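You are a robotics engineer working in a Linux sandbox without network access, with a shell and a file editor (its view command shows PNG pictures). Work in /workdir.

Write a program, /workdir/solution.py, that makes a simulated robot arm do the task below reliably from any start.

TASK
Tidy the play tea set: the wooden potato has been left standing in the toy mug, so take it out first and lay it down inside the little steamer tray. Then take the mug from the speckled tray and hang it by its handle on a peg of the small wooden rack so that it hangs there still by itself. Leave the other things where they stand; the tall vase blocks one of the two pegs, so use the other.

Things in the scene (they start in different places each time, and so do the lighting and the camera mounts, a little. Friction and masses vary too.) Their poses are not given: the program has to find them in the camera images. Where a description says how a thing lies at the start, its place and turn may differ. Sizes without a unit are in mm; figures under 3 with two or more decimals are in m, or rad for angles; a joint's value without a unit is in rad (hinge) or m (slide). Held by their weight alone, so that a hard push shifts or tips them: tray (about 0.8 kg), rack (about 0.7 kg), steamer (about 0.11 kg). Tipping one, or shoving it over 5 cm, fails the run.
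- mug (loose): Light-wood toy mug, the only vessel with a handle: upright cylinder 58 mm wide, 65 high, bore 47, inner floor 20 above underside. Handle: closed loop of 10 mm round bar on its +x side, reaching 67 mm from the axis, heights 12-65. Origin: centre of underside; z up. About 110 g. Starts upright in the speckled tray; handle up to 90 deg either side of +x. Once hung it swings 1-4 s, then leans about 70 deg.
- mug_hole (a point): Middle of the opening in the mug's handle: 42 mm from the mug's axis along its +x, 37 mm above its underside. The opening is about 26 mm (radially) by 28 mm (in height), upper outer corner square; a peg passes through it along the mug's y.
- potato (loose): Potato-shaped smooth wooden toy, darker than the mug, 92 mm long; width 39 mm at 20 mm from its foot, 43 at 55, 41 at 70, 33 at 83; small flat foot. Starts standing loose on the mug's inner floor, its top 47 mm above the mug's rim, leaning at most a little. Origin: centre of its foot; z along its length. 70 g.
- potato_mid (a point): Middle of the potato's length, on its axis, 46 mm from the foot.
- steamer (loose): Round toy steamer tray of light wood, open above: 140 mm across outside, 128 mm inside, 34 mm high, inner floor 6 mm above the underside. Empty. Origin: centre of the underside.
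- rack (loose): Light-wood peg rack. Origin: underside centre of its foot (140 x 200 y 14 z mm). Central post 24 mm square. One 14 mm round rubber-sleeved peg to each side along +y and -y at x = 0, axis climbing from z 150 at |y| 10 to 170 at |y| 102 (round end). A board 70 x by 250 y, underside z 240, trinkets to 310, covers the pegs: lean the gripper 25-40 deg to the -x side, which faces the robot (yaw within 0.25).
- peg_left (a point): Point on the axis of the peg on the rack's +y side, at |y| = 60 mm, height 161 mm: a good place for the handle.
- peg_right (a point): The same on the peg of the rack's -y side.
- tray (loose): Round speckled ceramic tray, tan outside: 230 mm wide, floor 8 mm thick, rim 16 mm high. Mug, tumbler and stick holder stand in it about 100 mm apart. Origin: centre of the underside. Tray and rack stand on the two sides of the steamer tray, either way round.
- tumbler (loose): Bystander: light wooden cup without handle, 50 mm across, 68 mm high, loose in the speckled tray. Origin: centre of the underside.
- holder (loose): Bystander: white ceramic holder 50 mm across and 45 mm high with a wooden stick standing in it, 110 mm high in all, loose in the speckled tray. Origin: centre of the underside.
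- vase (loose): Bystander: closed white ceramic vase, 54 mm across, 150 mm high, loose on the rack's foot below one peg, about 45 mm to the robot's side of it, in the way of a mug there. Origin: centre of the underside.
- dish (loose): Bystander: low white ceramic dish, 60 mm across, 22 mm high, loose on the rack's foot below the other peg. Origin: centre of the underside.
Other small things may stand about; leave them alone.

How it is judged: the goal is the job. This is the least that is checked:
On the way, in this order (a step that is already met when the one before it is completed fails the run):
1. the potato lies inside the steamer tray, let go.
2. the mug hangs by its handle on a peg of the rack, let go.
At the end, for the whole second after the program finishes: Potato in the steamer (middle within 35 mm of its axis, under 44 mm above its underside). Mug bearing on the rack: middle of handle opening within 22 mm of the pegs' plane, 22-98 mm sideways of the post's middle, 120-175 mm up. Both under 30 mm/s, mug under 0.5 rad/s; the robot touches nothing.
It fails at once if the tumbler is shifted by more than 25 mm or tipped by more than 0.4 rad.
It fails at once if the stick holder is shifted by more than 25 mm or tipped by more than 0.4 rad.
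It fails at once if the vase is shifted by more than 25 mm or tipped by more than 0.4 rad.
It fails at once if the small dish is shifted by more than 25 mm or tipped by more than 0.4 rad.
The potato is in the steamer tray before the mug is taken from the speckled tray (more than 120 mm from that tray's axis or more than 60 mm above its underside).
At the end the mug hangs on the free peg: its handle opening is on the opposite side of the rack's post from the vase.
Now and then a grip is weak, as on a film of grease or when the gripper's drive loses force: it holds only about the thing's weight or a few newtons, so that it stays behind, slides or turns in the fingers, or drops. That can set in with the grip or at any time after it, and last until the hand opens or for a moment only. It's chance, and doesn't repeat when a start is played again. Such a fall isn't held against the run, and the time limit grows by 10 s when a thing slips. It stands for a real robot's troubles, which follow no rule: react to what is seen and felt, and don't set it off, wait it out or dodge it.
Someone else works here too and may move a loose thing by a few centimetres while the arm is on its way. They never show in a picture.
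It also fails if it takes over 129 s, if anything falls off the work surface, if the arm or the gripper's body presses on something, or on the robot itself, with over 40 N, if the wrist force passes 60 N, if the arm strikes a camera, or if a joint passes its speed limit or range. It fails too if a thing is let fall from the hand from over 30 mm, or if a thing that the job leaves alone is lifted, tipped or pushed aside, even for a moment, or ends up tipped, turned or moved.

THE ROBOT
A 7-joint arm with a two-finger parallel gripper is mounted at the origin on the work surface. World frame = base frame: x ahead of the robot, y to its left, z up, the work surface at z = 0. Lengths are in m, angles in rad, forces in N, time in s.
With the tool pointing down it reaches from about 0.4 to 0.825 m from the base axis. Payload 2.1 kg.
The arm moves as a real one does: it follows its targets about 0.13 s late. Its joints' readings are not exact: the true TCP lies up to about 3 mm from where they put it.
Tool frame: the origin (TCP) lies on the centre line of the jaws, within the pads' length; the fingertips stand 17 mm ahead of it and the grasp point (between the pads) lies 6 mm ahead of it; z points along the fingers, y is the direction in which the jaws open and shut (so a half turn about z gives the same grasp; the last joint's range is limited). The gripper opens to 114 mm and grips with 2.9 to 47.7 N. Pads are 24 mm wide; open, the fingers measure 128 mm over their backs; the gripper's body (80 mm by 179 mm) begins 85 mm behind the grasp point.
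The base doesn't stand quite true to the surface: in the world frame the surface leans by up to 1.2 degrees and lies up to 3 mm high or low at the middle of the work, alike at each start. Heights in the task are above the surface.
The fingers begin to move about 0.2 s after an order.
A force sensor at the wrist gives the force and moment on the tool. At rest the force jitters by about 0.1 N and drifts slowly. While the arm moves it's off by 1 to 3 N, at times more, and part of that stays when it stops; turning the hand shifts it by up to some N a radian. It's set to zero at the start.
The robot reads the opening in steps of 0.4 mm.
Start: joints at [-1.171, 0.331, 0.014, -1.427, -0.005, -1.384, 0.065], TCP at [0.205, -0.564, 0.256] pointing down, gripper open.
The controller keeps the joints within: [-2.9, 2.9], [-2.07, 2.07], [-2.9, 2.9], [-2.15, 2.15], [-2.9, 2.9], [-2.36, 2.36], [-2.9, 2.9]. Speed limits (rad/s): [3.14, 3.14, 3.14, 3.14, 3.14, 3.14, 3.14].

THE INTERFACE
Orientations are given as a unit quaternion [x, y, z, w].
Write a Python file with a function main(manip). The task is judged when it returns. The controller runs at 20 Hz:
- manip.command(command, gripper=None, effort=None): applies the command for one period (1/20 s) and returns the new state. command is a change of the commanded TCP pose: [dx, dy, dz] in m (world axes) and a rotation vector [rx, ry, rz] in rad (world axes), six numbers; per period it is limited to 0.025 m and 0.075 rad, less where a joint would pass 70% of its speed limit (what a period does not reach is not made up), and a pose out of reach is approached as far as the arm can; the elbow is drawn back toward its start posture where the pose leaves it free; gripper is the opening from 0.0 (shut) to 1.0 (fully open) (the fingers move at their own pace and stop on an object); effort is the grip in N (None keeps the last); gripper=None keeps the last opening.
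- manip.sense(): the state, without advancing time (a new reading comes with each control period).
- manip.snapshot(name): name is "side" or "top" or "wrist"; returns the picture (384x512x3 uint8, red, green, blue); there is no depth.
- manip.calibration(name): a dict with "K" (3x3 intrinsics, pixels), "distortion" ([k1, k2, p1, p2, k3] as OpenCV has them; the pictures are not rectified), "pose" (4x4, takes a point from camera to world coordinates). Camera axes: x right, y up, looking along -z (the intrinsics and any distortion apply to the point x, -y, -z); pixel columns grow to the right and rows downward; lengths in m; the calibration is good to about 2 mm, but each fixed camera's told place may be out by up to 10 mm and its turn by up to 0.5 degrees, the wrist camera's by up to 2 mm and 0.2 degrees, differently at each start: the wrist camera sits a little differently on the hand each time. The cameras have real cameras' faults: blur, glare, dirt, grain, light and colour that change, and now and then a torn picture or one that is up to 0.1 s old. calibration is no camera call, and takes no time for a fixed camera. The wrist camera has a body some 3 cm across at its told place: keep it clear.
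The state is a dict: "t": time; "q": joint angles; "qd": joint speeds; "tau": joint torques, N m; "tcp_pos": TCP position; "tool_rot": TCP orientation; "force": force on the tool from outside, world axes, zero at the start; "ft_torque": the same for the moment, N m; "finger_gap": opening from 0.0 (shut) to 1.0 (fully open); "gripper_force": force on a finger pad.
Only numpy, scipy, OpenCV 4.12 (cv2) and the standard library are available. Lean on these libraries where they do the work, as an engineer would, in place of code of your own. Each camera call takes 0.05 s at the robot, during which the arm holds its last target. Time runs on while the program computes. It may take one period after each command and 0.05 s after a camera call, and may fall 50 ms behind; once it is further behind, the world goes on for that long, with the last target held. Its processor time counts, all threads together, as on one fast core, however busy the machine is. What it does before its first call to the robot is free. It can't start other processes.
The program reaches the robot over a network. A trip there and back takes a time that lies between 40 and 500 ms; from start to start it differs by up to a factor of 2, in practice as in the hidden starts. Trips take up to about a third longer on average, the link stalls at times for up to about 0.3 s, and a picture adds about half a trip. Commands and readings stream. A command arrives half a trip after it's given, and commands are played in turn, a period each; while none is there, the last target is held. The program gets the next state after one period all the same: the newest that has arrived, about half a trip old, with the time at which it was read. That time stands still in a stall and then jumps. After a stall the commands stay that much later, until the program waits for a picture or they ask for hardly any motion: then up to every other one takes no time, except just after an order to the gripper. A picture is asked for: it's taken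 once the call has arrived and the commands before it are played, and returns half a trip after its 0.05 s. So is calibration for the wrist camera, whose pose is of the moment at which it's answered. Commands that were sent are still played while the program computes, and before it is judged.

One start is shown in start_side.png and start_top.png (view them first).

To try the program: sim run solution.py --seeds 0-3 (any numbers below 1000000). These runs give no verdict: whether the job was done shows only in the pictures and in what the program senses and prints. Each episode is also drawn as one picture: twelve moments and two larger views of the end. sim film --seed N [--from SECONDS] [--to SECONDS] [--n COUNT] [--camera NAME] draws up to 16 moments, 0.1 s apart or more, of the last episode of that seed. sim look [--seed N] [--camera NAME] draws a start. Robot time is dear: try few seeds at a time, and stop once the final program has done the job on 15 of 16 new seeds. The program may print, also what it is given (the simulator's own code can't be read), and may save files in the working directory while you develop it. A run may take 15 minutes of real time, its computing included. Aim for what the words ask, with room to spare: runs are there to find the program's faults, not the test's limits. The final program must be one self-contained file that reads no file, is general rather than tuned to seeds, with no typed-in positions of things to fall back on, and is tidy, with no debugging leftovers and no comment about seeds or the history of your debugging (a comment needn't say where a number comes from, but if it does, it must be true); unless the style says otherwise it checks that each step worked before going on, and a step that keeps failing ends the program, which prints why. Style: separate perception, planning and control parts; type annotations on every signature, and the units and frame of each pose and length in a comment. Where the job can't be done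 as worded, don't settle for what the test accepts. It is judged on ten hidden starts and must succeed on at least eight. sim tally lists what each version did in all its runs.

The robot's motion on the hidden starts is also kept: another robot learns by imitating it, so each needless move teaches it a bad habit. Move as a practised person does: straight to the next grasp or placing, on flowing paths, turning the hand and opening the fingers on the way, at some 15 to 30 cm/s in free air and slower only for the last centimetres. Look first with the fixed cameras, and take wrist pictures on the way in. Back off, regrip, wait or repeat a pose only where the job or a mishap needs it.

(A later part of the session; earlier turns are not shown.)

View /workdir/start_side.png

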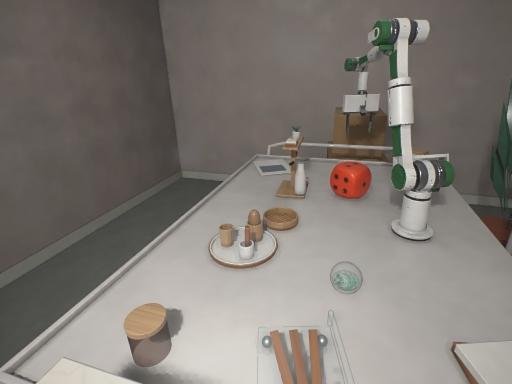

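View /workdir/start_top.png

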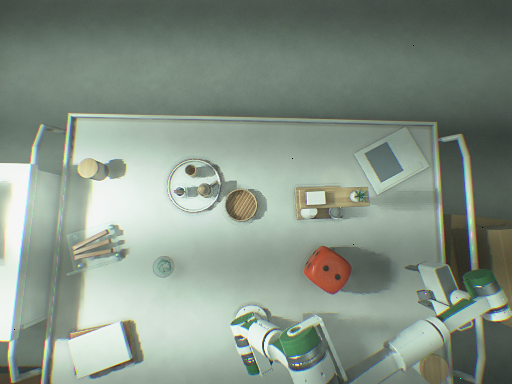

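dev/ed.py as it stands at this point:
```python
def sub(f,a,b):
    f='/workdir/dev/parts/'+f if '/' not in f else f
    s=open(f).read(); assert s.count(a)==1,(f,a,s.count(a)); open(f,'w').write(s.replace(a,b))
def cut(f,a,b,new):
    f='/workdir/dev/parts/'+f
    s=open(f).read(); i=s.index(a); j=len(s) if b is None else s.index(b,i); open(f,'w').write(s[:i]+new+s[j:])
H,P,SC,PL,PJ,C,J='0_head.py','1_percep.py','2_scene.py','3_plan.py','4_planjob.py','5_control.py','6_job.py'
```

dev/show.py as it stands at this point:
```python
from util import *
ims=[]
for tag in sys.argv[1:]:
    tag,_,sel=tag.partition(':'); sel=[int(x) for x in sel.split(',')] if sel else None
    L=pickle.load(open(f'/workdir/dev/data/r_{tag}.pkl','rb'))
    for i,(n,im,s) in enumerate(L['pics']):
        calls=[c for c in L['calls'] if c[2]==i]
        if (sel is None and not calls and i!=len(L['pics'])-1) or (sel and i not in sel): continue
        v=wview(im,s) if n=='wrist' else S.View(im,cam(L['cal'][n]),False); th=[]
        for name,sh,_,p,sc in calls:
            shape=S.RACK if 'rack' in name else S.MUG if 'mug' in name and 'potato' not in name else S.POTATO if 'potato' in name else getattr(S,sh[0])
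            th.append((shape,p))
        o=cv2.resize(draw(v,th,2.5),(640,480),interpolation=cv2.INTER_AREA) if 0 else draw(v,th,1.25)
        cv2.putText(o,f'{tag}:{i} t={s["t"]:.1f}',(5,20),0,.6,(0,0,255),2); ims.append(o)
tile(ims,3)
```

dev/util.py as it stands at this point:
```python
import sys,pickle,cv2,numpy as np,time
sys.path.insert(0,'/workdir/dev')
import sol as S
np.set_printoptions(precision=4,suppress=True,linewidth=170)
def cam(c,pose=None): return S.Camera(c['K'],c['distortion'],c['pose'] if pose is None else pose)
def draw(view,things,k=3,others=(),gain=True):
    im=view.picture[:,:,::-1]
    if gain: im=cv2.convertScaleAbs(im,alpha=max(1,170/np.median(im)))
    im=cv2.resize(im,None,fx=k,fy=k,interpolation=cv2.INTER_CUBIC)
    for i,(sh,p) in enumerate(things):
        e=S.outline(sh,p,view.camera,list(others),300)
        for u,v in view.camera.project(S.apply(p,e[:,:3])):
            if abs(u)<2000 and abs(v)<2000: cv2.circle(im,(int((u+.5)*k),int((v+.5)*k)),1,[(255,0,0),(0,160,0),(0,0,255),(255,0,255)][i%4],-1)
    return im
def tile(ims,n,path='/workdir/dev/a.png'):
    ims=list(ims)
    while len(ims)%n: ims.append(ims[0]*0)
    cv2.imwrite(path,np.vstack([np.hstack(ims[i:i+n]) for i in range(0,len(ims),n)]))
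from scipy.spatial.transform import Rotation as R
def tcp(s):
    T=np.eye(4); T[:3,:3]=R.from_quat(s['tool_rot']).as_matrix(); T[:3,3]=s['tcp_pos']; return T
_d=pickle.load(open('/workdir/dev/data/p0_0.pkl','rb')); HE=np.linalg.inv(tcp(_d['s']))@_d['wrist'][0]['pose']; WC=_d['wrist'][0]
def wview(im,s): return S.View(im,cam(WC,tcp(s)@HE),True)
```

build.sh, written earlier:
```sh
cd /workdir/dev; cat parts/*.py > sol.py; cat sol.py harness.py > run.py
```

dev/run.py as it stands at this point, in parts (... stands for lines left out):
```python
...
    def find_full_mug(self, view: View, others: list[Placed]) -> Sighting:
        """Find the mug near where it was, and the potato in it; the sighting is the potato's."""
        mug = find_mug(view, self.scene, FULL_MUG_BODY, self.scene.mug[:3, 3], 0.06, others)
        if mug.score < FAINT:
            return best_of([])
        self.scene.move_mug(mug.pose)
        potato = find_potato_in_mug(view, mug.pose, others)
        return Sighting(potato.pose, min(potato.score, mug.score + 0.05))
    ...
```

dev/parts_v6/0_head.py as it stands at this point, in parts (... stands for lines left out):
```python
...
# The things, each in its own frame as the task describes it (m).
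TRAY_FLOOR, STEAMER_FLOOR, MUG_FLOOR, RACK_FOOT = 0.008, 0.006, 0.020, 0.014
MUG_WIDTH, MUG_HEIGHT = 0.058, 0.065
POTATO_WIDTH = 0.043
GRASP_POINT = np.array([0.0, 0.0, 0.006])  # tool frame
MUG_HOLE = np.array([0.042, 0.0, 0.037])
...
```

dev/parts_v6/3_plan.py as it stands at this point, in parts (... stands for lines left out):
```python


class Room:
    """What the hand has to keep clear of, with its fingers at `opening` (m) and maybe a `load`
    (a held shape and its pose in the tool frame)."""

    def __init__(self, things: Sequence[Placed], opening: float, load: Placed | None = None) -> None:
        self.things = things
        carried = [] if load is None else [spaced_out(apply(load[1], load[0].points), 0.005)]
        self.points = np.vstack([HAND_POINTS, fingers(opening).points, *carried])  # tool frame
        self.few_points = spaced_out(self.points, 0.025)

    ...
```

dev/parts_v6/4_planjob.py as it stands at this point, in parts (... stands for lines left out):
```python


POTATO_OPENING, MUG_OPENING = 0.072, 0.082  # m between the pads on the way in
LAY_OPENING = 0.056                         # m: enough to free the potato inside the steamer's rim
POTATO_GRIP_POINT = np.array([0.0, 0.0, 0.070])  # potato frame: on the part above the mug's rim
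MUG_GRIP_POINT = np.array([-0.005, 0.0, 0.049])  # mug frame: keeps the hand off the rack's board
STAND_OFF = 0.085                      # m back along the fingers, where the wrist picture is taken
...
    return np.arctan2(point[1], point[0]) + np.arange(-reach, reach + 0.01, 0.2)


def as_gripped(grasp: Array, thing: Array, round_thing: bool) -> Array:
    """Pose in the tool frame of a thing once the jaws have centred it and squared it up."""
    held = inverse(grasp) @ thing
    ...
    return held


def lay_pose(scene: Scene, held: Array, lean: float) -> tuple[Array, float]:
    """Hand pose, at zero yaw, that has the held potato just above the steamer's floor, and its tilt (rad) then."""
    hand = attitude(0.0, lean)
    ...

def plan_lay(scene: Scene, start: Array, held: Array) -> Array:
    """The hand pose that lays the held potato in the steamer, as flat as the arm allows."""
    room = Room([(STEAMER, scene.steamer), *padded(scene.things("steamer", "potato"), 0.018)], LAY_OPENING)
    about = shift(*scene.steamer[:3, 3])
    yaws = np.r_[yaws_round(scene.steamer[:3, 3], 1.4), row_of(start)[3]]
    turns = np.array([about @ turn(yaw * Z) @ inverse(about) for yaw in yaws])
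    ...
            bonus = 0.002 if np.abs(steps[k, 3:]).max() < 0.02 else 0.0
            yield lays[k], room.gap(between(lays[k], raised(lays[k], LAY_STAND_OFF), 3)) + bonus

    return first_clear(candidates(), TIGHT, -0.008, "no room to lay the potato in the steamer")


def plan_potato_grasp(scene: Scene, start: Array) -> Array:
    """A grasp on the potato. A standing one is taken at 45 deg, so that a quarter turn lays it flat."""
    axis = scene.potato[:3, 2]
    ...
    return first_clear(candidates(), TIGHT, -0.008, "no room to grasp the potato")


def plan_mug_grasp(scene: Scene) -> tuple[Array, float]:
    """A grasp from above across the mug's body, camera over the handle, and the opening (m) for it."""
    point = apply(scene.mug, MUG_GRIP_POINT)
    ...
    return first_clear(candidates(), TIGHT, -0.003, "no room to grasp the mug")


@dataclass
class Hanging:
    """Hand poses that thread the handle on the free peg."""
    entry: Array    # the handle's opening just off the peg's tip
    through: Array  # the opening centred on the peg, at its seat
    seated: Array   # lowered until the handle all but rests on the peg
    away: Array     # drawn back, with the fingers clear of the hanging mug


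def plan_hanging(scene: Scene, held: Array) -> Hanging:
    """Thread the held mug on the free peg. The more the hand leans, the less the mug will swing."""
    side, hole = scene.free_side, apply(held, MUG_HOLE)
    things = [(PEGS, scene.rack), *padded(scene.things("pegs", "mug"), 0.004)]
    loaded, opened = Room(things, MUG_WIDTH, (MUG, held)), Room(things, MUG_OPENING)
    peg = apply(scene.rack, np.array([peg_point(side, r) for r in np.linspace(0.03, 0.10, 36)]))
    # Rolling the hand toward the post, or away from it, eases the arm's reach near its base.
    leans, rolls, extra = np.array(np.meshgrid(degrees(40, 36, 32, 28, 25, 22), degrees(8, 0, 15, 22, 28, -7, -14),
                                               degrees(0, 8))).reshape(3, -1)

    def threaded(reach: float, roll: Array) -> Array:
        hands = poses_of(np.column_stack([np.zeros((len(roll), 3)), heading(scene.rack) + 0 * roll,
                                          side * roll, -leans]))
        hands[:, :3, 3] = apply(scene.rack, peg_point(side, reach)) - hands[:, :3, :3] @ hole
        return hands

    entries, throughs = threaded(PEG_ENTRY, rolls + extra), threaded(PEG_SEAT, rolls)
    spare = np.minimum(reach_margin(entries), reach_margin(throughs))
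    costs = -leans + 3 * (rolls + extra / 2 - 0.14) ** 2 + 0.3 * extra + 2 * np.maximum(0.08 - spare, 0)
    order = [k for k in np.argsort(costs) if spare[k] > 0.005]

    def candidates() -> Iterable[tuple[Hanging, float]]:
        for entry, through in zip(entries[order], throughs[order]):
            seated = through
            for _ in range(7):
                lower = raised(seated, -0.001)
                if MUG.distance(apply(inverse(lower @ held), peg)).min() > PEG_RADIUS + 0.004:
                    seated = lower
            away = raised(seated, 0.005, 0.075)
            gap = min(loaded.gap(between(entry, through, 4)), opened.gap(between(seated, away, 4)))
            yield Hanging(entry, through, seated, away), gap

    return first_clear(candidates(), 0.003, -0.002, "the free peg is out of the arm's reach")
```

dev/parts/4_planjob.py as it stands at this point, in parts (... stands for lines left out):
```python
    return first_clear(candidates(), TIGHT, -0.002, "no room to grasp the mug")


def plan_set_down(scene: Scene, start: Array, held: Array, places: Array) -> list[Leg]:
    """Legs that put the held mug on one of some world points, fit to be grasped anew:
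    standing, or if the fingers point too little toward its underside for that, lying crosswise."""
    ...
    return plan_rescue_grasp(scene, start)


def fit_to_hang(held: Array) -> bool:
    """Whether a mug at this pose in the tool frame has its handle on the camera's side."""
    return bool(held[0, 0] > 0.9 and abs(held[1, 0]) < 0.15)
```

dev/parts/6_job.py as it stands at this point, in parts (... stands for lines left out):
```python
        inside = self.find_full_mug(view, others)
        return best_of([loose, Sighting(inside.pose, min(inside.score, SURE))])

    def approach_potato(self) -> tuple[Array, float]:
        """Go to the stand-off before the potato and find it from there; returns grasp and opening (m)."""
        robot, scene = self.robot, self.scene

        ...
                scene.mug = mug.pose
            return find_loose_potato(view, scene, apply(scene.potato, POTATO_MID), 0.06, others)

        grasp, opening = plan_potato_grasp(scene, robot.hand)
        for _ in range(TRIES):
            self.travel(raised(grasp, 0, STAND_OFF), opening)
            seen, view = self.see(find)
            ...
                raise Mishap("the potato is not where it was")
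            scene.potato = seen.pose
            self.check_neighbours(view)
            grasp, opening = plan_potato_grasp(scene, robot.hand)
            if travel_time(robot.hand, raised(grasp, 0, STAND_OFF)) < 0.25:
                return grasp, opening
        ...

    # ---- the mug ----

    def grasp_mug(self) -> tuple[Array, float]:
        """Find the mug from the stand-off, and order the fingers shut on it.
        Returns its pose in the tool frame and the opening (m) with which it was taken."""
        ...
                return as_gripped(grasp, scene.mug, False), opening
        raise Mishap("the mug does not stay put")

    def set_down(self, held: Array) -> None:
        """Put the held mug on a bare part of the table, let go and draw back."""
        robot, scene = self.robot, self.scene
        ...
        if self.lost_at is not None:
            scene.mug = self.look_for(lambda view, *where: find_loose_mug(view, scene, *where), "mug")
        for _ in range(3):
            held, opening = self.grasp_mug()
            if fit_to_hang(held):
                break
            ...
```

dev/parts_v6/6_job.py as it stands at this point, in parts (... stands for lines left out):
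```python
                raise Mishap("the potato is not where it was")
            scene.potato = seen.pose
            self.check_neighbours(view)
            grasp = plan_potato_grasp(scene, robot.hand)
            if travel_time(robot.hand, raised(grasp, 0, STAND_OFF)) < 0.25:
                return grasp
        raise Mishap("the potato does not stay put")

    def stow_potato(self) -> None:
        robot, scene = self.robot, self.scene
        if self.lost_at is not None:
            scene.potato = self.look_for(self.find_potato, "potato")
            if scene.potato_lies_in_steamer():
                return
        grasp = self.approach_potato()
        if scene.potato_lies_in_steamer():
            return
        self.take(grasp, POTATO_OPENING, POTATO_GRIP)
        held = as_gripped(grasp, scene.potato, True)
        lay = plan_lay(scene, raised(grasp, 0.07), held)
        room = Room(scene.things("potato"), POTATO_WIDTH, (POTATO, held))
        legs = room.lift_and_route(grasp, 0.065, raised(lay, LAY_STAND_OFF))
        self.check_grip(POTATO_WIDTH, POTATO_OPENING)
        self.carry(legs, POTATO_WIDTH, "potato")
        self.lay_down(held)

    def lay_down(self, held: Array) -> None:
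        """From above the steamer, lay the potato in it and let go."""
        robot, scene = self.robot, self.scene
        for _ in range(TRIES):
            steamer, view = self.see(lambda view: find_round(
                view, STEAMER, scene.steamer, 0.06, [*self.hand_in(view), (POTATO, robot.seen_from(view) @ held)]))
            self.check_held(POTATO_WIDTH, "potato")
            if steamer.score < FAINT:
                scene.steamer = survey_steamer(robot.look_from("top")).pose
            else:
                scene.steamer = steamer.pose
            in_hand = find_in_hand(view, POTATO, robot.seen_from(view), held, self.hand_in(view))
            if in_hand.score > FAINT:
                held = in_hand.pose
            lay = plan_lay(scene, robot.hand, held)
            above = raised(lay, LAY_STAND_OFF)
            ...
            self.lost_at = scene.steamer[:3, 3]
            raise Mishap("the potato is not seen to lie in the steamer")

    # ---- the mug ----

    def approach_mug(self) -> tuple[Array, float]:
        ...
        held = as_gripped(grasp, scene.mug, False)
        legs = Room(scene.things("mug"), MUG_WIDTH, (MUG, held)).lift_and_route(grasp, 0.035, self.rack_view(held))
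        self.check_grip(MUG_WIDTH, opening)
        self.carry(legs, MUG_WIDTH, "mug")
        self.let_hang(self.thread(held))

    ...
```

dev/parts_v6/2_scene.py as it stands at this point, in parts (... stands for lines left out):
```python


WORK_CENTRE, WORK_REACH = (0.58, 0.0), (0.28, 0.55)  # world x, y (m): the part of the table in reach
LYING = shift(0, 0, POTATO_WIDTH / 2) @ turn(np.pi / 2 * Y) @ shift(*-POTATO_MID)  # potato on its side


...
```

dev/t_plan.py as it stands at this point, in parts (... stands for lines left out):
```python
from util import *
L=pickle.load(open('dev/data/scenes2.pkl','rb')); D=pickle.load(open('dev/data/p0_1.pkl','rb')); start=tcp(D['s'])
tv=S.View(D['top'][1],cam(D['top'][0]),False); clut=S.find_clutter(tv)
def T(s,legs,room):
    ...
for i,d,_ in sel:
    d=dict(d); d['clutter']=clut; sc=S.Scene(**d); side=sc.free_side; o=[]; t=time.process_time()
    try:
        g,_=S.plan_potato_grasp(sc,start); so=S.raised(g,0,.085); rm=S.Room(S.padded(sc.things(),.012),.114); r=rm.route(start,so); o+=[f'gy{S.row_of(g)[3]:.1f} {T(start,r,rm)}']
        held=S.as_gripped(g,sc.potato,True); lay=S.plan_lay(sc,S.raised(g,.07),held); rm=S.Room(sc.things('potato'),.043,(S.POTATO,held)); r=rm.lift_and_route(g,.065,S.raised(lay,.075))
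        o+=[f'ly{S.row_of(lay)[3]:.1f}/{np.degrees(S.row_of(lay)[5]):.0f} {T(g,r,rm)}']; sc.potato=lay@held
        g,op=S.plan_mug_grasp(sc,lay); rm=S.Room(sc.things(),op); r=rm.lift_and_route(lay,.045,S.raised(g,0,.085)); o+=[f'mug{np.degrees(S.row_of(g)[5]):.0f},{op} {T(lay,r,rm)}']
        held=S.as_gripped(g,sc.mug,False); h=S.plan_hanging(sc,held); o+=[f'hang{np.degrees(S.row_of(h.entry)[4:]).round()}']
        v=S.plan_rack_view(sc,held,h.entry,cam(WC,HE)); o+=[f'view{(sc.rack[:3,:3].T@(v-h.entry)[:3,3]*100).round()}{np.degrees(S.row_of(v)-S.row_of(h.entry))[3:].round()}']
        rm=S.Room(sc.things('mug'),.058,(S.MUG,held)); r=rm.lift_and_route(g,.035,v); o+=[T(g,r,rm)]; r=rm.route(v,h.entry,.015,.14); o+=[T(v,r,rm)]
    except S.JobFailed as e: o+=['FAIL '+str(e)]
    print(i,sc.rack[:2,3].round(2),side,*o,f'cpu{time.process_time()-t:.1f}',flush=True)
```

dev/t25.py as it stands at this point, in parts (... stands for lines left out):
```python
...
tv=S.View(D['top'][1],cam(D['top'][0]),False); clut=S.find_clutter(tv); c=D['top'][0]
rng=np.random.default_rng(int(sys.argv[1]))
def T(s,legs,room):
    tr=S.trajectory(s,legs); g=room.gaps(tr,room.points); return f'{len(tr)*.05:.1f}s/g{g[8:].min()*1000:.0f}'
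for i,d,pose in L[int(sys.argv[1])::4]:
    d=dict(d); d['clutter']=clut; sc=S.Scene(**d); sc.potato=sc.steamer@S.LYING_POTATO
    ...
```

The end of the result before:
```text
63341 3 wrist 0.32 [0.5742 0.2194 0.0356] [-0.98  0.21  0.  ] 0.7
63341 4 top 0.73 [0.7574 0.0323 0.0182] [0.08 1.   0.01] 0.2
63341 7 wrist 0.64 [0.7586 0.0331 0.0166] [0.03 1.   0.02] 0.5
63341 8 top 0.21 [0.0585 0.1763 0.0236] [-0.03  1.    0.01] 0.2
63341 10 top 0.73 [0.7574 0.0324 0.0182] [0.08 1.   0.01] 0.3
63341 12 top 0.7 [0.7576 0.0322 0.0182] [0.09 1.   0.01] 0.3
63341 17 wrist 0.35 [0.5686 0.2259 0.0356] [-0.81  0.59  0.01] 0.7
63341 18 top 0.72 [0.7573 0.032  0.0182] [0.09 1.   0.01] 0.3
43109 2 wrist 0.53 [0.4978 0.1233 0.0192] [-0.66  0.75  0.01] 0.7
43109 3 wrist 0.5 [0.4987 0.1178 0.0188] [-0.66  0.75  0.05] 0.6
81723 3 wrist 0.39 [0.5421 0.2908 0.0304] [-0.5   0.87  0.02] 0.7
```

```bash
cd /workdir/dev; python3 - <<'E'
from ed import *
sub(J,'''        if mug.score < FAINT:
            return best_of([])
''','''        if mug.score < FAINT:  # the top camera may have taken the tumbler for it
            mug = find_mug(view, self.scene, FULL_MUG_BODY, self.scene.mug[:3, 3], 0.14, others)
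            if mug.score < SURE:
                return best_of([])
''')
E
sh build.sh; cd ..; echo "[(1,30,8,'open'),(3,20,8,'open')]" > dev/fault.txt; sim run dev/run.py --seeds 15-16; sim tally | tail -2
```

```text
seed 15: ran (32.49 s, 2.38 s of it while the program computed)
  peaks (forces smoothed over 0.04 s; joint_speed as a share of its limit): {'wrist_N': 8.05, 'joint_speed': 0.43}
  printed:
      survey 0.54 side 1 steamer=[535. 101.]/0.00 mug=[ 627. -131.]/-0.38 rack=[572. 307.]/-0.23 cpu=1.39
        0.0 vase_evidence 0.24
        4.4 roundTRAY #1 s=0.64 p=[ 567 -123   -5] h=0.00
        4.4 mugFULL_MUG_BODY #1 s=0.63 p=[ 628 -130    3] h=-0.37
        4.4 potato_in_mug #1 s=0.65 p=[ 629 -131   23] h=-0.37
            lay [-69.   0.  40.] cpu=0.03
            grip 41.5 19.8 off [ 0.2 -0.   0.4]
       FAULT open
       10.2 roundSTEAMER #2 s=0.66 p=[540 106  -1] h=0.00
    Try 1 to lay the potato in the steamer: the potato slipped out of the fingers.
       10.2 loose_potato #3 s=0.62 p=[825 -32  17] h=1.93 z=[-0.01  1.    0.01] cpu=0.3
       14.5 mugMUG_BODY #4 s=0.00 p=[0 0 0] h=0.00
       14.5 loose_potato #4 s=0.47 p=[850 -33  17] h=-1.59 z=[-0.07  1.   -0.05] cpu=0.6
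            lay [-86.   0.   5.] cpu=0.01
            grip 58.6 20.2 off [4.8 0.9 0.3]
            grip 71.9 0.0 off [-0.8  0.1 -1. ]
    Try 2 to lay the potato in the steamer: the fingers stopped at 59 mm.
       20.0 mugMUG_BODY #5 s=0.00 p=[0 0 0] h=0.00
       20.0 loose_potato #5 s=0.57 p=[850 -33  18] h=-1.58 z=[-0.07  1.   -0.05] cpu=0.6
            lay [-86.   0.   5.] cpu=0.02
            grip 58.6 20.1 off [5.1 0.8 0.4]
            grip 71.9 0.0 off [-0.4 -0.9  0.1]
    Try 3 to lay the potato in the steamer: the fingers stopped at 59 mm.
       25.3 mugMUG_BODY #6 s=0.00 p=[0 0 0] h=0.00
       25.3 loose_potato #6 s=0.54 p=[850 -33  18] h=-1.58 z=[-0.07  1.   -0.05] cpu=0.5
            lay [-86.   0.   5.] cpu=0.02
            grip 58.6 20.1 off [5.1 0.9 0.4]
            grip 71.9 0.0 off [-0.5  0.1  0.1]
    Try 4 to lay the potato in the steamer: the fingers stopped at 59 mm.
    Stopped: could not lay the potato in the steamer in 4 tries.
    log 63341
seed 16: stopped at 27.18 s: the force at the wrist passed 60 N (27.18 s, 4.72 s of it while the program computed)
  peaks (forces smoothed over 0.04 s; joint_speed as a share of its limit): {'wrist_N': 60.14, 'joint_speed': 0.82}; upsets: ['steamer was moved 20 mm at 4.5 s']
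  printed:
      survey 0.47 side 1 steamer=[429.  32.]/0.00 mug=[484. 195.]/0.65 rack=[ 554. -336.]/-0.06 cpu=1.76
        0.0 vase_evidence 0.27
        5.3 roundTRAY #1 s=0.66 p=[495 258   1] h=0.00
        5.3 mugFULL_MUG_BODY #1 s=0.73 p=[487 201   8] h=0.68
        5.3 potato_in_mug #1 s=0.62 p=[487 201  28] h=0.68
            lay [ 6.  0. 45.] cpu=0.07
            grip 41.9 20.0 off [-0.3  0.  -0.3]
       FAULT open
    Try 1 to lay the potato in the steamer: the potato slipped out of the fingers.
       11.3 loose_potato #2 s=0.28 p=[109 301  25] h=2.23 z=[ 0.98  0.18 -0.01] cpu=0.5
       14.4 roundSTEAMER #3 s=0.76 p=[453  38  -2] h=0.00
       14.4 loose_potato #3 s=0.46 p=[530  84  19] h=1.91 z=[-0.62  0.78  0.01] cpu=0.7
       14.4 plan_potato_grasp cpu=1.01
       17.5 mugMUG_BODY #4 s=0.34 p=[489 208   8] h=0.74 cpu=0.6
       17.5 loose_potato #4 s=0.51 p=[531  87  19] h=2.21 z=[-0.66  0.75  0.06] cpu=0.4
       17.5 plan_potato_grasp cpu=1.03
            lay [-48.   0.   0.] cpu=0.01
            grip 49.1 20.0 off [ 0.  -1.1  0.3]
            grip 71.9 0.0 off [-0.1  1.7 -0.1]
    Try 2 to lay the potato in the steamer: the fingers stopped at 49 mm.
       23.8 mugMUG_BODY #5 s=0.55 p=[489 209   9] h=0.76
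       23.8 loose_potato #5 s=0.52 p=[539  92  20] h=2.26 z=[-0.76  0.65  0.04] cpu=0.4
       23.8 plan_potato_grasp cpu=1.05
            lay [-53.   0.   0.] cpu=0.01
seed 15 drawn, picture: /workdir/pics/film_24_15.png
seed 16 drawn, picture: /workdir/pics/film_24_16.png
2 run
version 10, dev/run.py: 2 runs, on seeds 15-16; peak wrist force 60 N, highest fall 34 mm, largest shift of a thing to be left alone 0 mm
The program as it stands hasn't run.
```

```bash
cd /workdir/dev; python3 show.py 63341:3,4,5; cd ..; sim film --seed 16 --from 18 --to 27.2 --n 16 --camera wrist
```

View /workdir/dev/a.png

View /workdir/pics/part_9_16.png

```text
picture: /workdir/pics/part_9_16.png
```

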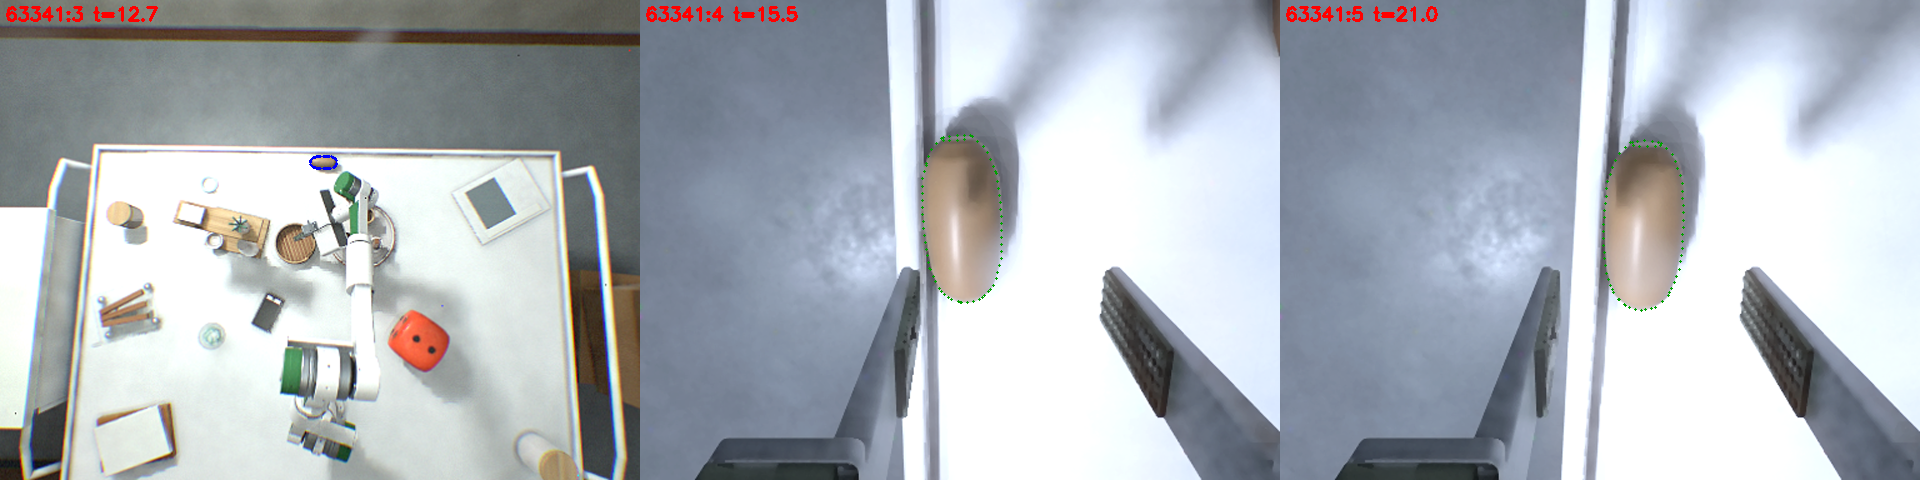

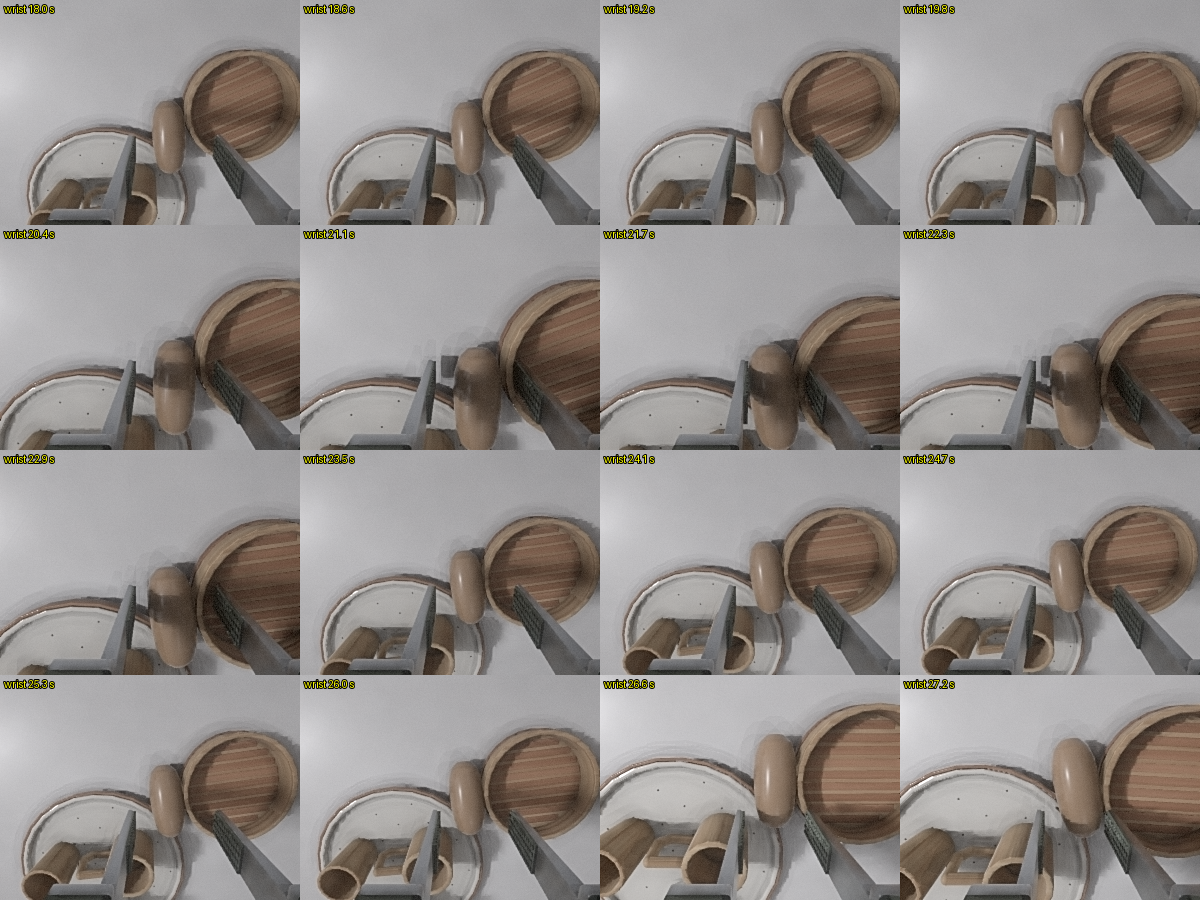

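```bash
cd /workdir/dev; python3 - <<'E'
from ed import *
sub(H,"POTATO_WIDTH = 0.043","POTATO_WIDTH, POTATO_LENGTH = 0.043, 0.092")
sub(PL,'''    """What the hand has to keep clear of, with its fingers at `opening` (m) and maybe a `load`
    (a held shape and its pose in the tool frame)."""

    def __init__(self, things: Sequence[Placed], opening: float, load: Placed | None = None) -> None:''','''    """What the hand has to keep clear of, with its fingers at one or more `openings` (m) and maybe
    a `load` (a held shape and its pose in the tool frame)."""

    def __init__(self, things: Sequence[Placed], openings: float | Array, load: Placed | None = None) -> None:''')
sub(PL,"fingers(opening).points, *carried])  # tool frame","*(fingers(gap).points for gap in np.atleast_1d(openings)),\n                                 *carried])  # tool frame")
sub(PJ,'''LAY_OPENING = 0.056                         # m: enough to free the potato inside the steamer's rim
''','')
cut(PJ,"def as_gripped","def lay_pose",'''@dataclass
class Grasp:
    hand: Array     # pose at which the fingers shut
    opening: float  # m between the pads on the way in
    width: float    # m between them once shut

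    @property
    def stand_off(self) -> Array:
        return raised(self.hand, 0, STAND_OFF)


def gripped_mug(grasp: Grasp, mug: Array) -> Array:
    """Pose in the tool frame of the mug once the jaws have centred it and squared it up."""
    held = inverse(grasp.hand) @ mug
    axis = unit(held[:3, 2] * [1, 0, 1])
    across = unit(held[:3, 0] - (held[:3, 0] @ axis) * axis)
    held[:3, :3] = np.column_stack([across, np.cross(axis, across), axis])
    held[1, 3] = 0.0
    return held


def gripped_potato(grasp: Grasp, potato: Array) -> Array:
    """Pose in the tool frame of the potato once the jaws have centred it and squared it up."""
    held = inverse(grasp.hand) @ potato
    middle = apply(held, POTATO_MID) * [1, 0, 1]
    if grasp.width == POTATO_LENGTH:
        axis, across = np.sign(held[1, 2]) * Y, X
    else:
        axis = unit(held[:3, 2] * [1, 0, 1])
        across = np.cross(-Y, axis)
    held[:3, :3] = np.column_stack([across, np.cross(axis, across), axis])
    return putting(held, POTATO_MID, middle)


def lay_opening(held: Array) -> float:
    """An opening (m) that frees the held potato and fits inside the steamer's rim."""
    return POTATO_LENGTH + 0.007 if abs(held[1, 2]) > 0.7 else POTATO_WIDTH + 0.013


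''')
sub(PJ,'''    room = Room([(STEAMER, scene.steamer), *padded(scene.things("steamer", "potato"), 0.018)], LAY_OPENING)
''','''    room = Room([(STEAMER, scene.steamer), *padded(scene.things("steamer", "potato"), 0.008)], lay_opening(held))
''')
sub(PJ,'''    return first_clear(candidates(), TIGHT, -0.008, "no room to lay''','''    return first_clear(candidates(), TIGHT, 0.001, "no room to lay''')
cut(PJ,"def plan_potato_grasp","def plan_set_down",'''def choose_grasp(options: Sequence[tuple[float, Grasp]], start: Array, near: Sequence[Placed],
                 bystanders: Sequence[Placed], why: str) -> Grasp:
    """Of (cost, grasp) options, the cheapest and nearest that leaves room to come in, shut and lift.
    Bystanders get a wide berth if that can be had."""
    def turned_right(grasp: Grasp) -> bool:
        return bool(np.linalg.norm((row_of(grasp.hand) - row_of(start))[3:]) < 0.02)

    def effort(option: tuple[float, Grasp]) -> float:
        return option[0] + travel_time(start, option[1].stand_off) - turned_right(option[1])

    grasps = [grasp for _, grasp in sorted(options, key=effort)]

    def candidates() -> Iterable[tuple[Grasp, float]]:
        for pad in (0.012, 0.002):
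            rooms = {(opening, width): Room([*near, *padded(bystanders, pad)], np.linspace(width, opening, 3))
                     for opening, width in {(grasp.opening, grasp.width) for grasp in grasps}}
            for grasp in grasps:
                room = rooms[grasp.opening, grasp.width]
                gap = room.gap([grasp.hand])
                if gap > 0:
                    gap = room.gap([*between(grasp.hand, grasp.stand_off, 5), raised(grasp.hand, 0.05)])
                # A hand that is already turned right keeps its turn even if there is less room.
                yield grasp, gap * (2 if turned_right(grasp) else 1)

    return first_clear(candidates(), TIGHT, 0.002, why)


def plan_potato_grasp(scene: Scene, start: Array) -> Grasp:
    """A standing potato is taken at 45 deg, so that a quarter turn lays it flat. A lying one has
    most likely rolled against something, so it is taken by its ends if there is room."""
    axis, options = scene.potato[:3, 2], []
    if abs(axis[2]) > 0.7:
        point = apply(scene.potato, POTATO_MID + np.sign(axis[2]) * (POTATO_GRIP_POINT - POTATO_MID))
        onward = np.arctan2(scene.steamer[1, 3], scene.steamer[0, 3])
        for yaw in np.r_[yaws_round(point), row_of(start)[3]]:
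            hand = putting(attitude(yaw, np.pi / 4), GRASP_POINT - 0.002 * Z, point)
            options.append((0.4 * abs(yaw - onward), Grasp(hand, POTATO_OPENING, POTATO_WIDTH)))
    else:
        along = np.arctan2(axis[1], axis[0])
        for half, lean in itertools.product((0, np.pi), degrees(0, -20, 20, -35, 35)):
            for opening in (FULL_OPENING, POTATO_LENGTH + 0.012):
                hand = putting(attitude(wrap(along + half + np.pi / 2), lean), GRASP_POINT,
                               apply(scene.potato, POTATO_MID) + 0.002 * Z)
                options.append((2 * abs(lean) - 50 * (opening - FULL_OPENING), Grasp(hand, opening, POTATO_LENGTH)))
            for off, opening in itertools.product((0, -0.014, 0.014, -0.026, 0.026), (POTATO_OPENING, 0.056)):
                hand = putting(attitude(wrap(along + half), lean), GRASP_POINT,
                               apply(scene.potato, POTATO_MID + (0.004 + off) * Z))
                options.append((3 + abs(lean) + 40 * abs(off) - 50 * (opening - POTATO_OPENING),
                                Grasp(hand, opening, POTATO_WIDTH)))
    near = [(MUG, scene.mug), (STEAMER, scene.steamer), (TRAY, scene.tray)]
    return choose_grasp(options, start, near, scene.things("mug", "potato", "steamer", "tray"),
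                        "no room to grasp the potato")


def plan_rescue_grasp(scene: Scene, start: Array) -> Grasp:
    """Any grasp across a fallen or cornered mug.

    A lying mug is best taken slanting in from its rim's side, so that it can be stood up, with the
    jaws rolled a little to keep one finger above the handle.
    """
    point = apply(scene.mug, 0.041 * Z) + 0.003 * Z
    if scene.mug_stands():
        hands = [(2 * abs(lean), attitude(yaw, lean)) for yaw in yaws_round(point)
                 for lean in degrees(0, 20, 35, 50, -20, -35) if abs(np.sin(yaw - heading(scene.mug))) < 0.7]
    else:
        along = float(np.arctan2(-scene.mug[1, 2], -scene.mug[0, 2]))  # from rim to underside
        handle_side = np.sign(scene.mug[:3, 0] @ turn(along * Z)[:3, 1])
        hands = [(5 * abs(lean - np.pi / 4) + 5 * abs(roll - 0.2),
                  attitude(wrap(along + (flip < 0) * np.pi), flip * lean, flip * handle_side * roll))
                 for lean, roll, flip in itertools.product(degrees(45, 37, 30, 53, 15, 0, -15, -30),
                                                           degrees(10, 16, 4), (1, -1))]
    options = [(cost, Grasp(putting(hand, GRASP_POINT, point), 0.074, MUG_WIDTH)) for cost, hand in hands]
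    near = [(HANDLE, scene.mug), (STEAMER, scene.steamer), (TRAY, scene.tray)]
    return choose_grasp(options, start, near, scene.things("mug", "steamer", "tray"), "no room to grasp the mug")


''')
cut(PJ,"def plan_mug_grasp","def fit_to_hang",'''def plan_mug_grasp(scene: Scene, start: Array) -> Grasp:
    """A grasp across the mug's body. For hanging it has to be from above, with the camera over
    the handle; where that can't be had, any grasp will do."""
    point = apply(scene.mug, MUG_GRIP_POINT)
    things = padded(scene.things("mug"), 0.004)

    def candidates() -> Iterable[tuple[Grasp, float]]:
        for lean, opening in itertools.product(degrees(0, 10, -10, 20, -20), (MUG_OPENING, 0.072)):
            grasp = Grasp(putting(attitude(heading(scene.mug), lean), GRASP_POINT, point), opening, MUG_WIDTH)
            yield grasp, Room(things, opening).gap(between(grasp.hand, grasp.stand_off, 4))

    if scene.mug_stands():
        with contextlib.suppress(JobFailed):
            return first_clear(candidates(), TIGHT, -0.002, "no room over the mug")
    return plan_rescue_grasp(scene, start)


''')
cut(J,"    def take(","    def carry",'''    def take(self, grasp: Grasp, grip: float) -> None:
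        """From the stand-off, bring the fingers round a thing and order them shut with a `grip` (N)."""
        aside = np.linalg.norm((inverse(grasp.hand) @ self.robot.hand)[:2, 3])
        lined_up = [(raised(grasp.hand, 0, 0.065), BRISK)] if aside > 0.015 else []
        self.robot.move([*lined_up, (raised(grasp.hand, 0, 0.03), BRISK), (grasp.hand, SLOW)], grasp.opening)
        self.robot.order_fingers(0.0, grip)

    def check_grip(self, grasp: Grasp) -> None:
        """The fingers have to stop at the thing's width; else they open and draw back."""
        robot = self.robot
        gap = robot.await_fingers()
        if not grasp.width - 0.009 < gap < grasp.width + 0.004:
            robot.order_fingers(grasp.opening)
            robot.await_fingers()
            robot.move([(grasp.stand_off, BRISK)])
            if gap < 0.01:
                self.mug_emptied, self.lost_at = True, grasp.hand[:3, 3]
            raise Mishap(f"the fingers stopped at {gap * 1000:.0f} mm")

''')
sub(J,'''    def approach_potato(self) -> tuple[Array, float]:
        """Go to the stand-off before the potato and find it from there; returns grasp and opening (m)."""''','''    def approach_potato(self) -> Grasp:
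        """Go to the stand-off before the potato and find it from there."""''')
cut(J,"        grasp, opening = plan_potato_grasp(scene, robot.hand)\n        for","        turns = 0",'''        grasp = plan_potato_grasp(scene, robot.hand)
        for _ in range(TRIES):
            self.travel(grasp.stand_off, grasp.opening)
            seen, view = self.see(find)
            if seen.score < FAINT:
                self.lost_at = apply(scene.potato, POTATO_MID)
                raise Mishap("the potato is not where it was")
            scene.potato = seen.pose
            self.check_neighbours(view)
            grasp = plan_potato_grasp(scene, robot.hand)
            if travel_time(robot.hand, grasp.stand_off) < 0.25:
                return grasp
        raise Mishap("the potato does not stay put")

    def stow_potato(self) -> None:
        scene = self.scene
        if self.lost_at is not None:
            scene.potato = self.look_for(self.find_lost_potato, "potato")
            if scene.potato_lies_in_steamer():
                return
        grasp = self.approach_potato()
        if scene.potato_lies_in_steamer():
            return
        self.take(grasp, POTATO_GRIP)
        held = gripped_potato(grasp, scene.potato)
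        lay = plan_lay(scene, raised(grasp.hand, 0.07), held)
        room = Room(scene.things("potato"), grasp.width, (POTATO, held))
        legs = room.lift_and_route(grasp.hand, 0.065, raised(lay, LAY_STAND_OFF))
        self.check_grip(grasp)
        self.carry(legs, grasp.width, "potato")
        self.mug_emptied = True
        self.lay_down(held, grasp.width)

    def lay_down(self, held: Array, width: float) -> None:
        """From above the steamer, lay the potato, `held` at a `width` (m), in it and let go."""
        robot, scene = self.robot, self.scene
''')
s=open('parts/'+J).read(); i=s.index("        turns = 0"); j=s.index("    # ---- the mug")
s=s[:i]+s[i:j].replace("POTATO_WIDTH","width").replace("LAY_OPENING","lay_opening(held)")+s[j:]; open('parts/'+J,'w').write(s)
cut(J,"    def grasp_mug","    def set_down",'''    def approach_mug(self) -> Grasp:
        """Go to the stand-off before the mug and find it from there."""
        robot, scene = self.robot, self.scene
        grasp = plan_mug_grasp(scene, robot.hand)
        for _ in range(TRIES):
            self.travel(grasp.stand_off, grasp.opening)
            seen, view = self.see(lambda view: find_loose_mug(view, scene, scene.mug[:3, 3], 0.06,
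                                                              self.hand_in(view)))
            if seen.score < FAINT:
                self.lost_at = scene.mug[:3, 3]
                raise Mishap("the mug is not where it was")
            scene.mug = seen.pose
            self.check_neighbours(view)
            grasp = plan_mug_grasp(scene, robot.hand)
            if travel_time(robot.hand, grasp.stand_off) < 0.35:
                return grasp
        raise Mishap("the mug does not stay put")

''')
cut(J,"            held, opening = self.grasp_mug()","        self.carry(legs, MUG_WIDTH",'''            grasp = self.approach_mug()
            self.take(grasp, MUG_GRIP)
            held = gripped_mug(grasp, scene.mug)
            if fit_to_hang(held):
                break
            self.check_grip(grasp)
            self.set_down(held)
        else:
            raise Mishap("the mug can't be grasped so as to hang it")
        room = Room(scene.things("mug"), MUG_WIDTH, (MUG, held))
        legs = room.lift_and_route(robot.hand, 0.035, self.rack_view(held))
        self.check_grip(grasp)
''')
s=open('t_plan.py').read()
s=s.replace("g,_=S.plan_potato_grasp(sc,start);","G=S.plan_potato_grasp(sc,start); g=G.hand;").replace("S.as_gripped(g,sc.potato,True)","S.gripped_potato(G,sc.potato)").replace("g,op=S.plan_mug_grasp(sc,lay);","G=S.plan_mug_grasp(sc,lay); g,op=G.hand,G.opening;").replace("S.as_gripped(g,sc.mug,False)","S.gripped_mug(G,sc.mug)")
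open('t_plan.py','w').write(s)
import re
s=open('t25.py').read()
s=re.sub(r"g,op=S.plan_mug_grasp\(sc,(\w+)\);",r"G=S.plan_mug_grasp(sc,\1); g,op=G.hand,G.opening;",s).replace("S.as_gripped(g,sc.mug,False)","S.gripped_mug(G,sc.mug)")
open('t25.py','w').write(s)
E
sh build.sh; cat > t32.py <<'E'
from util import *
L=pickle.load(open('dev/data/scenes2.pkl','rb')); D=pickle.load(open('dev/data/p0_1.pkl','rb')); start=tcp(D['s'])
tv=S.View(D['top'][1],cam(D['top'][0]),False); clut=S.find_clutter(tv); rng=np.random.default_rng(int(sys.argv[1]))
def T(s,legs,room):
    tr=S.trajectory(s,legs); g=room.gaps(tr,room.points); return f'{len(tr)*.05:.1f}s/g{g[8:].min()*1000:.0f}'
for i,d,pose in L[int(sys.argv[1])::4]:
    d=dict(d); d['clutter']=clut; sc=S.Scene(**d); o=[]; t=time.process_time()
    try:
        while 1:
            q=sc.mug[:3,3]+rng.uniform(0,1)*(sc.steamer-sc.mug)[:3,3]+rng.normal(0,.06,3); m=S.standing(*q[:2],0,rng.uniform(-3.14,3.14)); m[2,3]=sc.floor(q[None])[0]; m=m@S.LYING_POTATO
            pts=S.apply(m,S.POTATO.points); pts=pts[pts[:,2]>m[2,3]-.017]; dd=min(sh.distance(S.apply(S.inverse(ps),pts)).min() for sh,ps in sc.things('potato'))
            if 0<dd<.003: break
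        sc.potato=m; lo=S.plan_lookout(sc,q,.072); t=time.process_time(); o+=[f'tray{np.hypot(*(q-sc.tray[:3,3])[:2]):.2f} st{np.hypot(*(q-sc.steamer[:3,3])[:2]):.2f}']
        G=S.plan_potato_grasp(sc,lo); rm=S.Room(sc.things(),G.opening); o+=[f'g{np.degrees(S.row_of(G.hand)[3:]).round()} {G.opening:.3f}',T(lo,rm.route(lo,G.stand_off),rm)]
        held=S.gripped_potato(G,sc.potato); lay=S.plan_lay(sc,S.raised(G.hand,.07),held); rm=S.Room(sc.things('potato'),G.width,(S.POTATO,held))
        o+=[f'lay{np.degrees(S.row_of(lay)[3:]).round()}',T(G.hand,rm.lift_and_route(G.hand,.065,S.raised(lay,.075)),rm), f'rim{S.Room([(S.STEAMER,sc.steamer)],S.lay_opening(held)).gap([lay])*1000:.0f}']
    except S.JobFailed as e: o+=['FAIL '+str(e)]
    print(i,*o,f'cpu{time.process_time()-t:.1f}',flush=True)
E
cd ..; for k in 0 1 2 3; do python3 dev/t32.py $k > /tmp/p$k.txt & done; wait; cat /tmp/p[0-3].txt | sort -n | sed 's/  */ /g' | head -45;  cat /tmp/p[0-3].txt | grep -c FAIL; for k in 0 1 2 3; do python3 dev/t_plan.py $k 4 > /tmp/p$k.txt & done; wait; grep -h FAIL /tmp/p[0-3].txt; cat /tmp/p[0-3].txt | sort -n | head -8;  for k in 0 1 2 3; do python3 dev/t25.py $k > /tmp/p$k.txt & done; wait; cat /tmp/p[0-3].txt | grep -c FAIL
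```

```text
2 tray0.25 st0.12 g[38. 0. 35.] 0.072 2.7s/g32 lay[-37. 0. 35.] 2.0s/g13 rim7 cpu1.0
3 tray0.16 st0.12 g[8. 0. 0.] 0.072 0.9s/g50 lay[8. 0. 0.] 1.3s/g25 rim12 cpu0.2
4 tray0.14 st0.09 g[-76. 0. 0.] 0.114 1.4s/g50 lay[-76. 0. 0.] 1.2s/g10 rim5 cpu0.1
5 tray0.31 st0.11 g[-101. 0. 0.] 0.072 1.8s/g27 lay[-101. 0. 0.] 1.3s/g12 rim12 cpu0.3
6 tray0.17 st0.12 g[-32. 0. 0.] 0.072 1.3s/g32 lay[-71. 0. 5.] 2.1s/g12 rim12 cpu0.4
7 tray0.23 st0.02 g[78. 0. 0.] 0.056 1.6s/g50 lay[78. 0. 0.] 1.0s/g12 rim12 cpu0.2
8 tray0.18 st0.11 g[-42. 0. 0.] 0.072 1.1s/g26 lay[-42. 0. 0.] 2.4s/g11 rim12 cpu0.3
9 tray0.14 st0.09 g[64. 0. 0.] 0.114 1.2s/g50 lay[64. 0. 0.] 1.2s/g12 rim5 cpu0.1
10 tray0.17 st0.11 g[-84. 0. 0.] 0.072 1.6s/g50 lay[-84. 0. 0.] 1.2s/g11 rim12 cpu0.2
11 tray0.24 st0.11 FAIL no room to grasp the potato cpu0.4
12 tray0.02 st0.24 FAIL no room to grasp the potato cpu0.6
13 tray0.06 st0.16 FAIL no room to grasp the potato cpu0.4
14 tray0.07 st0.17 FAIL no room to grasp the potato cpu0.6
15 tray0.29 st0.10 g[ 60. 0. -35.] 0.104 1.6s/g32 lay[ 60. 0. -35.] 1.3s/g5 rim4 cpu0.9
16 tray0.20 st0.03 g[-81. 0. 0.] 0.056 1.8s/g50 lay[-81. 0. 0.] 1.0s/g13 rim12 cpu0.7
17 tray0.23 st0.03 FAIL no room to grasp the potato cpu0.7
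18 tray0.33 st0.10 g[ 3. 0. 20.] 0.114 1.1s/g50 lay[-49. 0. 5.] 1.7s/g12 rim5 cpu0.6
19 tray0.19 st0.03 FAIL no room to grasp the potato cpu0.5
20 tray0.14 st0.11 FAIL no room to grasp the potato cpu0.5
21 tray0.03 st0.19 FAIL no room to grasp the potato cpu0.5
22 tray0.04 st0.19 g[109. 0. -35.] 0.114 1.9s/g27 lay[109. -0. -35.] 1.8s/g-1 rim4 cpu0.6
23 tray0.21 st0.10 FAIL no room to grasp the potato cpu0.3
24 tray0.20 st0.01 g[-87. 0. 0.] 0.072 1.7s/g24 lay[-87. 0. 0.] 1.6s/g13 rim12 cpu0.2
25 tray0.16 st0.09 g[-54. 0. 0.] 0.114 1.2s/g50 lay[-61. 0. 0.] 1.2s/g11 rim5 cpu0.2
26 tray0.22 st0.03 FAIL no room to grasp the potato cpu0.7
27 tray0.07 st0.22 FAIL no room to grasp the potato cpu0.7
28 tray0.08 st0.14 FAIL no room to grasp the potato cpu0.5
29 tray0.26 st0.02 g[-74. 0. 0.] 0.056 1.5s/g38 lay[-74. 0. 0.] 1.9s/g14 rim12 cpu0.3
30 tray0.16 st0.11 g[-11. 0. 0.] 0.056 0.9s/g50 lay[-11. 0. 0.] 1.3s/g19 rim12 cpu0.2
31 tray0.23 st0.10 g[38. 0. 20.] 0.072 1.6s/g23 lay[38. 0. 20.] 1.2s/g12 rim9 cpu0.4
32 tray0.16 st0.11 g[38. 0. 0.] 0.056 0.9s/g50 lay[38. 0. 0.] 1.3s/g22 rim12 cpu0.2
33 tray0.15 st0.10 FAIL no room to grasp the potato cpu0.4
34 tray0.22 st0.10 g[-64. 0. 0.] 0.056 1.6s/g25 lay[-64. 0. 0.] 1.2s/g11 rim12 cpu0.5
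35 tray0.20 st0.03 FAIL no room to grasp the potato cpu0.6
36 tray0.14 st0.10 g[-74. 0. 0.] 0.114 1.5s/g50 lay[-74. 0. 0.] 1.2s/g15 rim5 cpu0.1
37 tray0.14 st0.16 g[-76. 0. 0.] 0.114 1.8s/g50 lay[-76. 0. 0.] 1.5s/g24 rim5 cpu0.1
38 tray0.04 st0.27 FAIL no room to grasp the potato cpu0.7
39 tray0.16 st0.32 g[10. 0. 0.] 0.072 1.0s/g50 lay[10. 0. 0.] 2.3s/g27 rim12 cpu0.3
40 tray0.05 st0.23 FAIL no room to grasp the potato cpu0.6
41 tray0.14 st0.19 g[34. 0. 35.] 0.114 1.3s/g50 lay[91. 0. 0.] 2.2s/g3 rim5 cpu1.4
42 tray0.18 st0.03 FAIL no room to grasp the potato cpu0.5
43 tray0.17 st0.12 g[ 42. 0. -20.] 0.072 1.6s/g47 lay[ 42. 0. -20.] 1.3s/g14 rim9 cpu0.2
44 tray0.16 st0.14 g[-59. 0. 20.] 0.072 1.4s/g50 lay[-59. 0. 20.] 1.4s/g26 rim9 cpu0.2
45 tray0.15 st0.11 g[-3. 0. 0.] 0.056 0.9s/g45 lay[-3. 0. 0.] 1.3s/g10 rim12 cpu0.4
46 tray0.20 st0.10 g[-73. 0. 20.] 0.072 1.5s/g44 lay[-73. 0. 20.] 1.2s/g12 rim9 cpu0.1
26
57 [0.53 0.17] -1 gy-0.0 2.2s/g50/z25 ly-0.0/45 2.6s/g3/z17 mug0,0.082 1.8s/g9/z14 FAIL the free peg is out of the arm's reach cpu0.2
2 [0.62 0.28] 1 gy0.5 2.6s/g11/z25 ly-0.8/40 3.1s/g3/z18 mug0,0.082 2.1s/g9/z14 hang[  8. -40.] view[-4.  3.  3.][0. 0. 0.] 3.1s/g19/z20 0.9s/g16/z19 cpu1.3
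3 [ 0.57 -0.29] -1 gy0.8 3.7s/g40/z27 ly0.3/45 2.6s/g3/z18 mug0,0.082 2.0s/g9/z15 hang[ -8. -40.] view[-4. -3.  0.][0. 0. 0.] 3.9s/g19/z27 0.8s/g16/z15 cpu0.9
4 [0.59 0.18] -1 gy-0.1 2.2s/g50/z25 ly-0.1/45 2.6s/g3/z17 mug0,0.082 1.8s/g9/z14 hang[-16. -25.] view[-6. -0.  0.][-15. -12.  -6.] 2.9s/g20/z24 0.9s/g13/z17 cpu0.4
5 [ 0.51 -0.33] 1 gy0.6 3.4s/g39/z29 ly0.3/45 2.5s/g2/z18 mug0,0.082 1.9s/g9/z15 hang[ 15. -28.] view[-10.  -0.   6.][15.  0. -6.] 2.4s/g21/z23 1.4s/g8/z23 cpu0.9
6 [0.61 0.3 ] -1 gy0.3 2.8s/g22/z25 ly-0.0/45 2.7s/g3/z19 mug0,0.082 2.1s/g9/z14 hang[ -8. -32.] view[-6.  0.  0.][-15.   0.   0.] 1.9s/g14/z17 0.9s/g16/z17 cpu0.5
7 [ 0.55 -0.24] 1 gy1.0 3.8s/g16/z28 ly1.4/45 2.4s/g3/z18 mug0,0.082 1.8s/g9/z15 hang[  8. -25.] view[-10.   0.   6.][15.  0.  0.] 2.4s/g18/z23 1.2s/g11/z23 cpu0.8
8 [0.56 0.22] -1 gy-0.9 2.6s/g29/z25 ly-0.9/40 2.4s/g3/z18 mug0,0.082 1.6s/g9/z14 hang[  0. -22.] view[-8. -6.  3.][-0. 12. -0.] 1.9s/g24/z20 1.2s/g14/z20 cpu0.5
9 [ 0.53 -0.27] -1 gy-0.4 3.9s/g26/z28 ly-0.4/40 2.4s/g3/z22 mug0,0.082 2.0s/g9/z18 hang[ -8. -40.] view[-4. -3. -0.][0. 0. 0.] 4.2s/g16/z30 0.8s/g16/z15 cpu1.0
12
```

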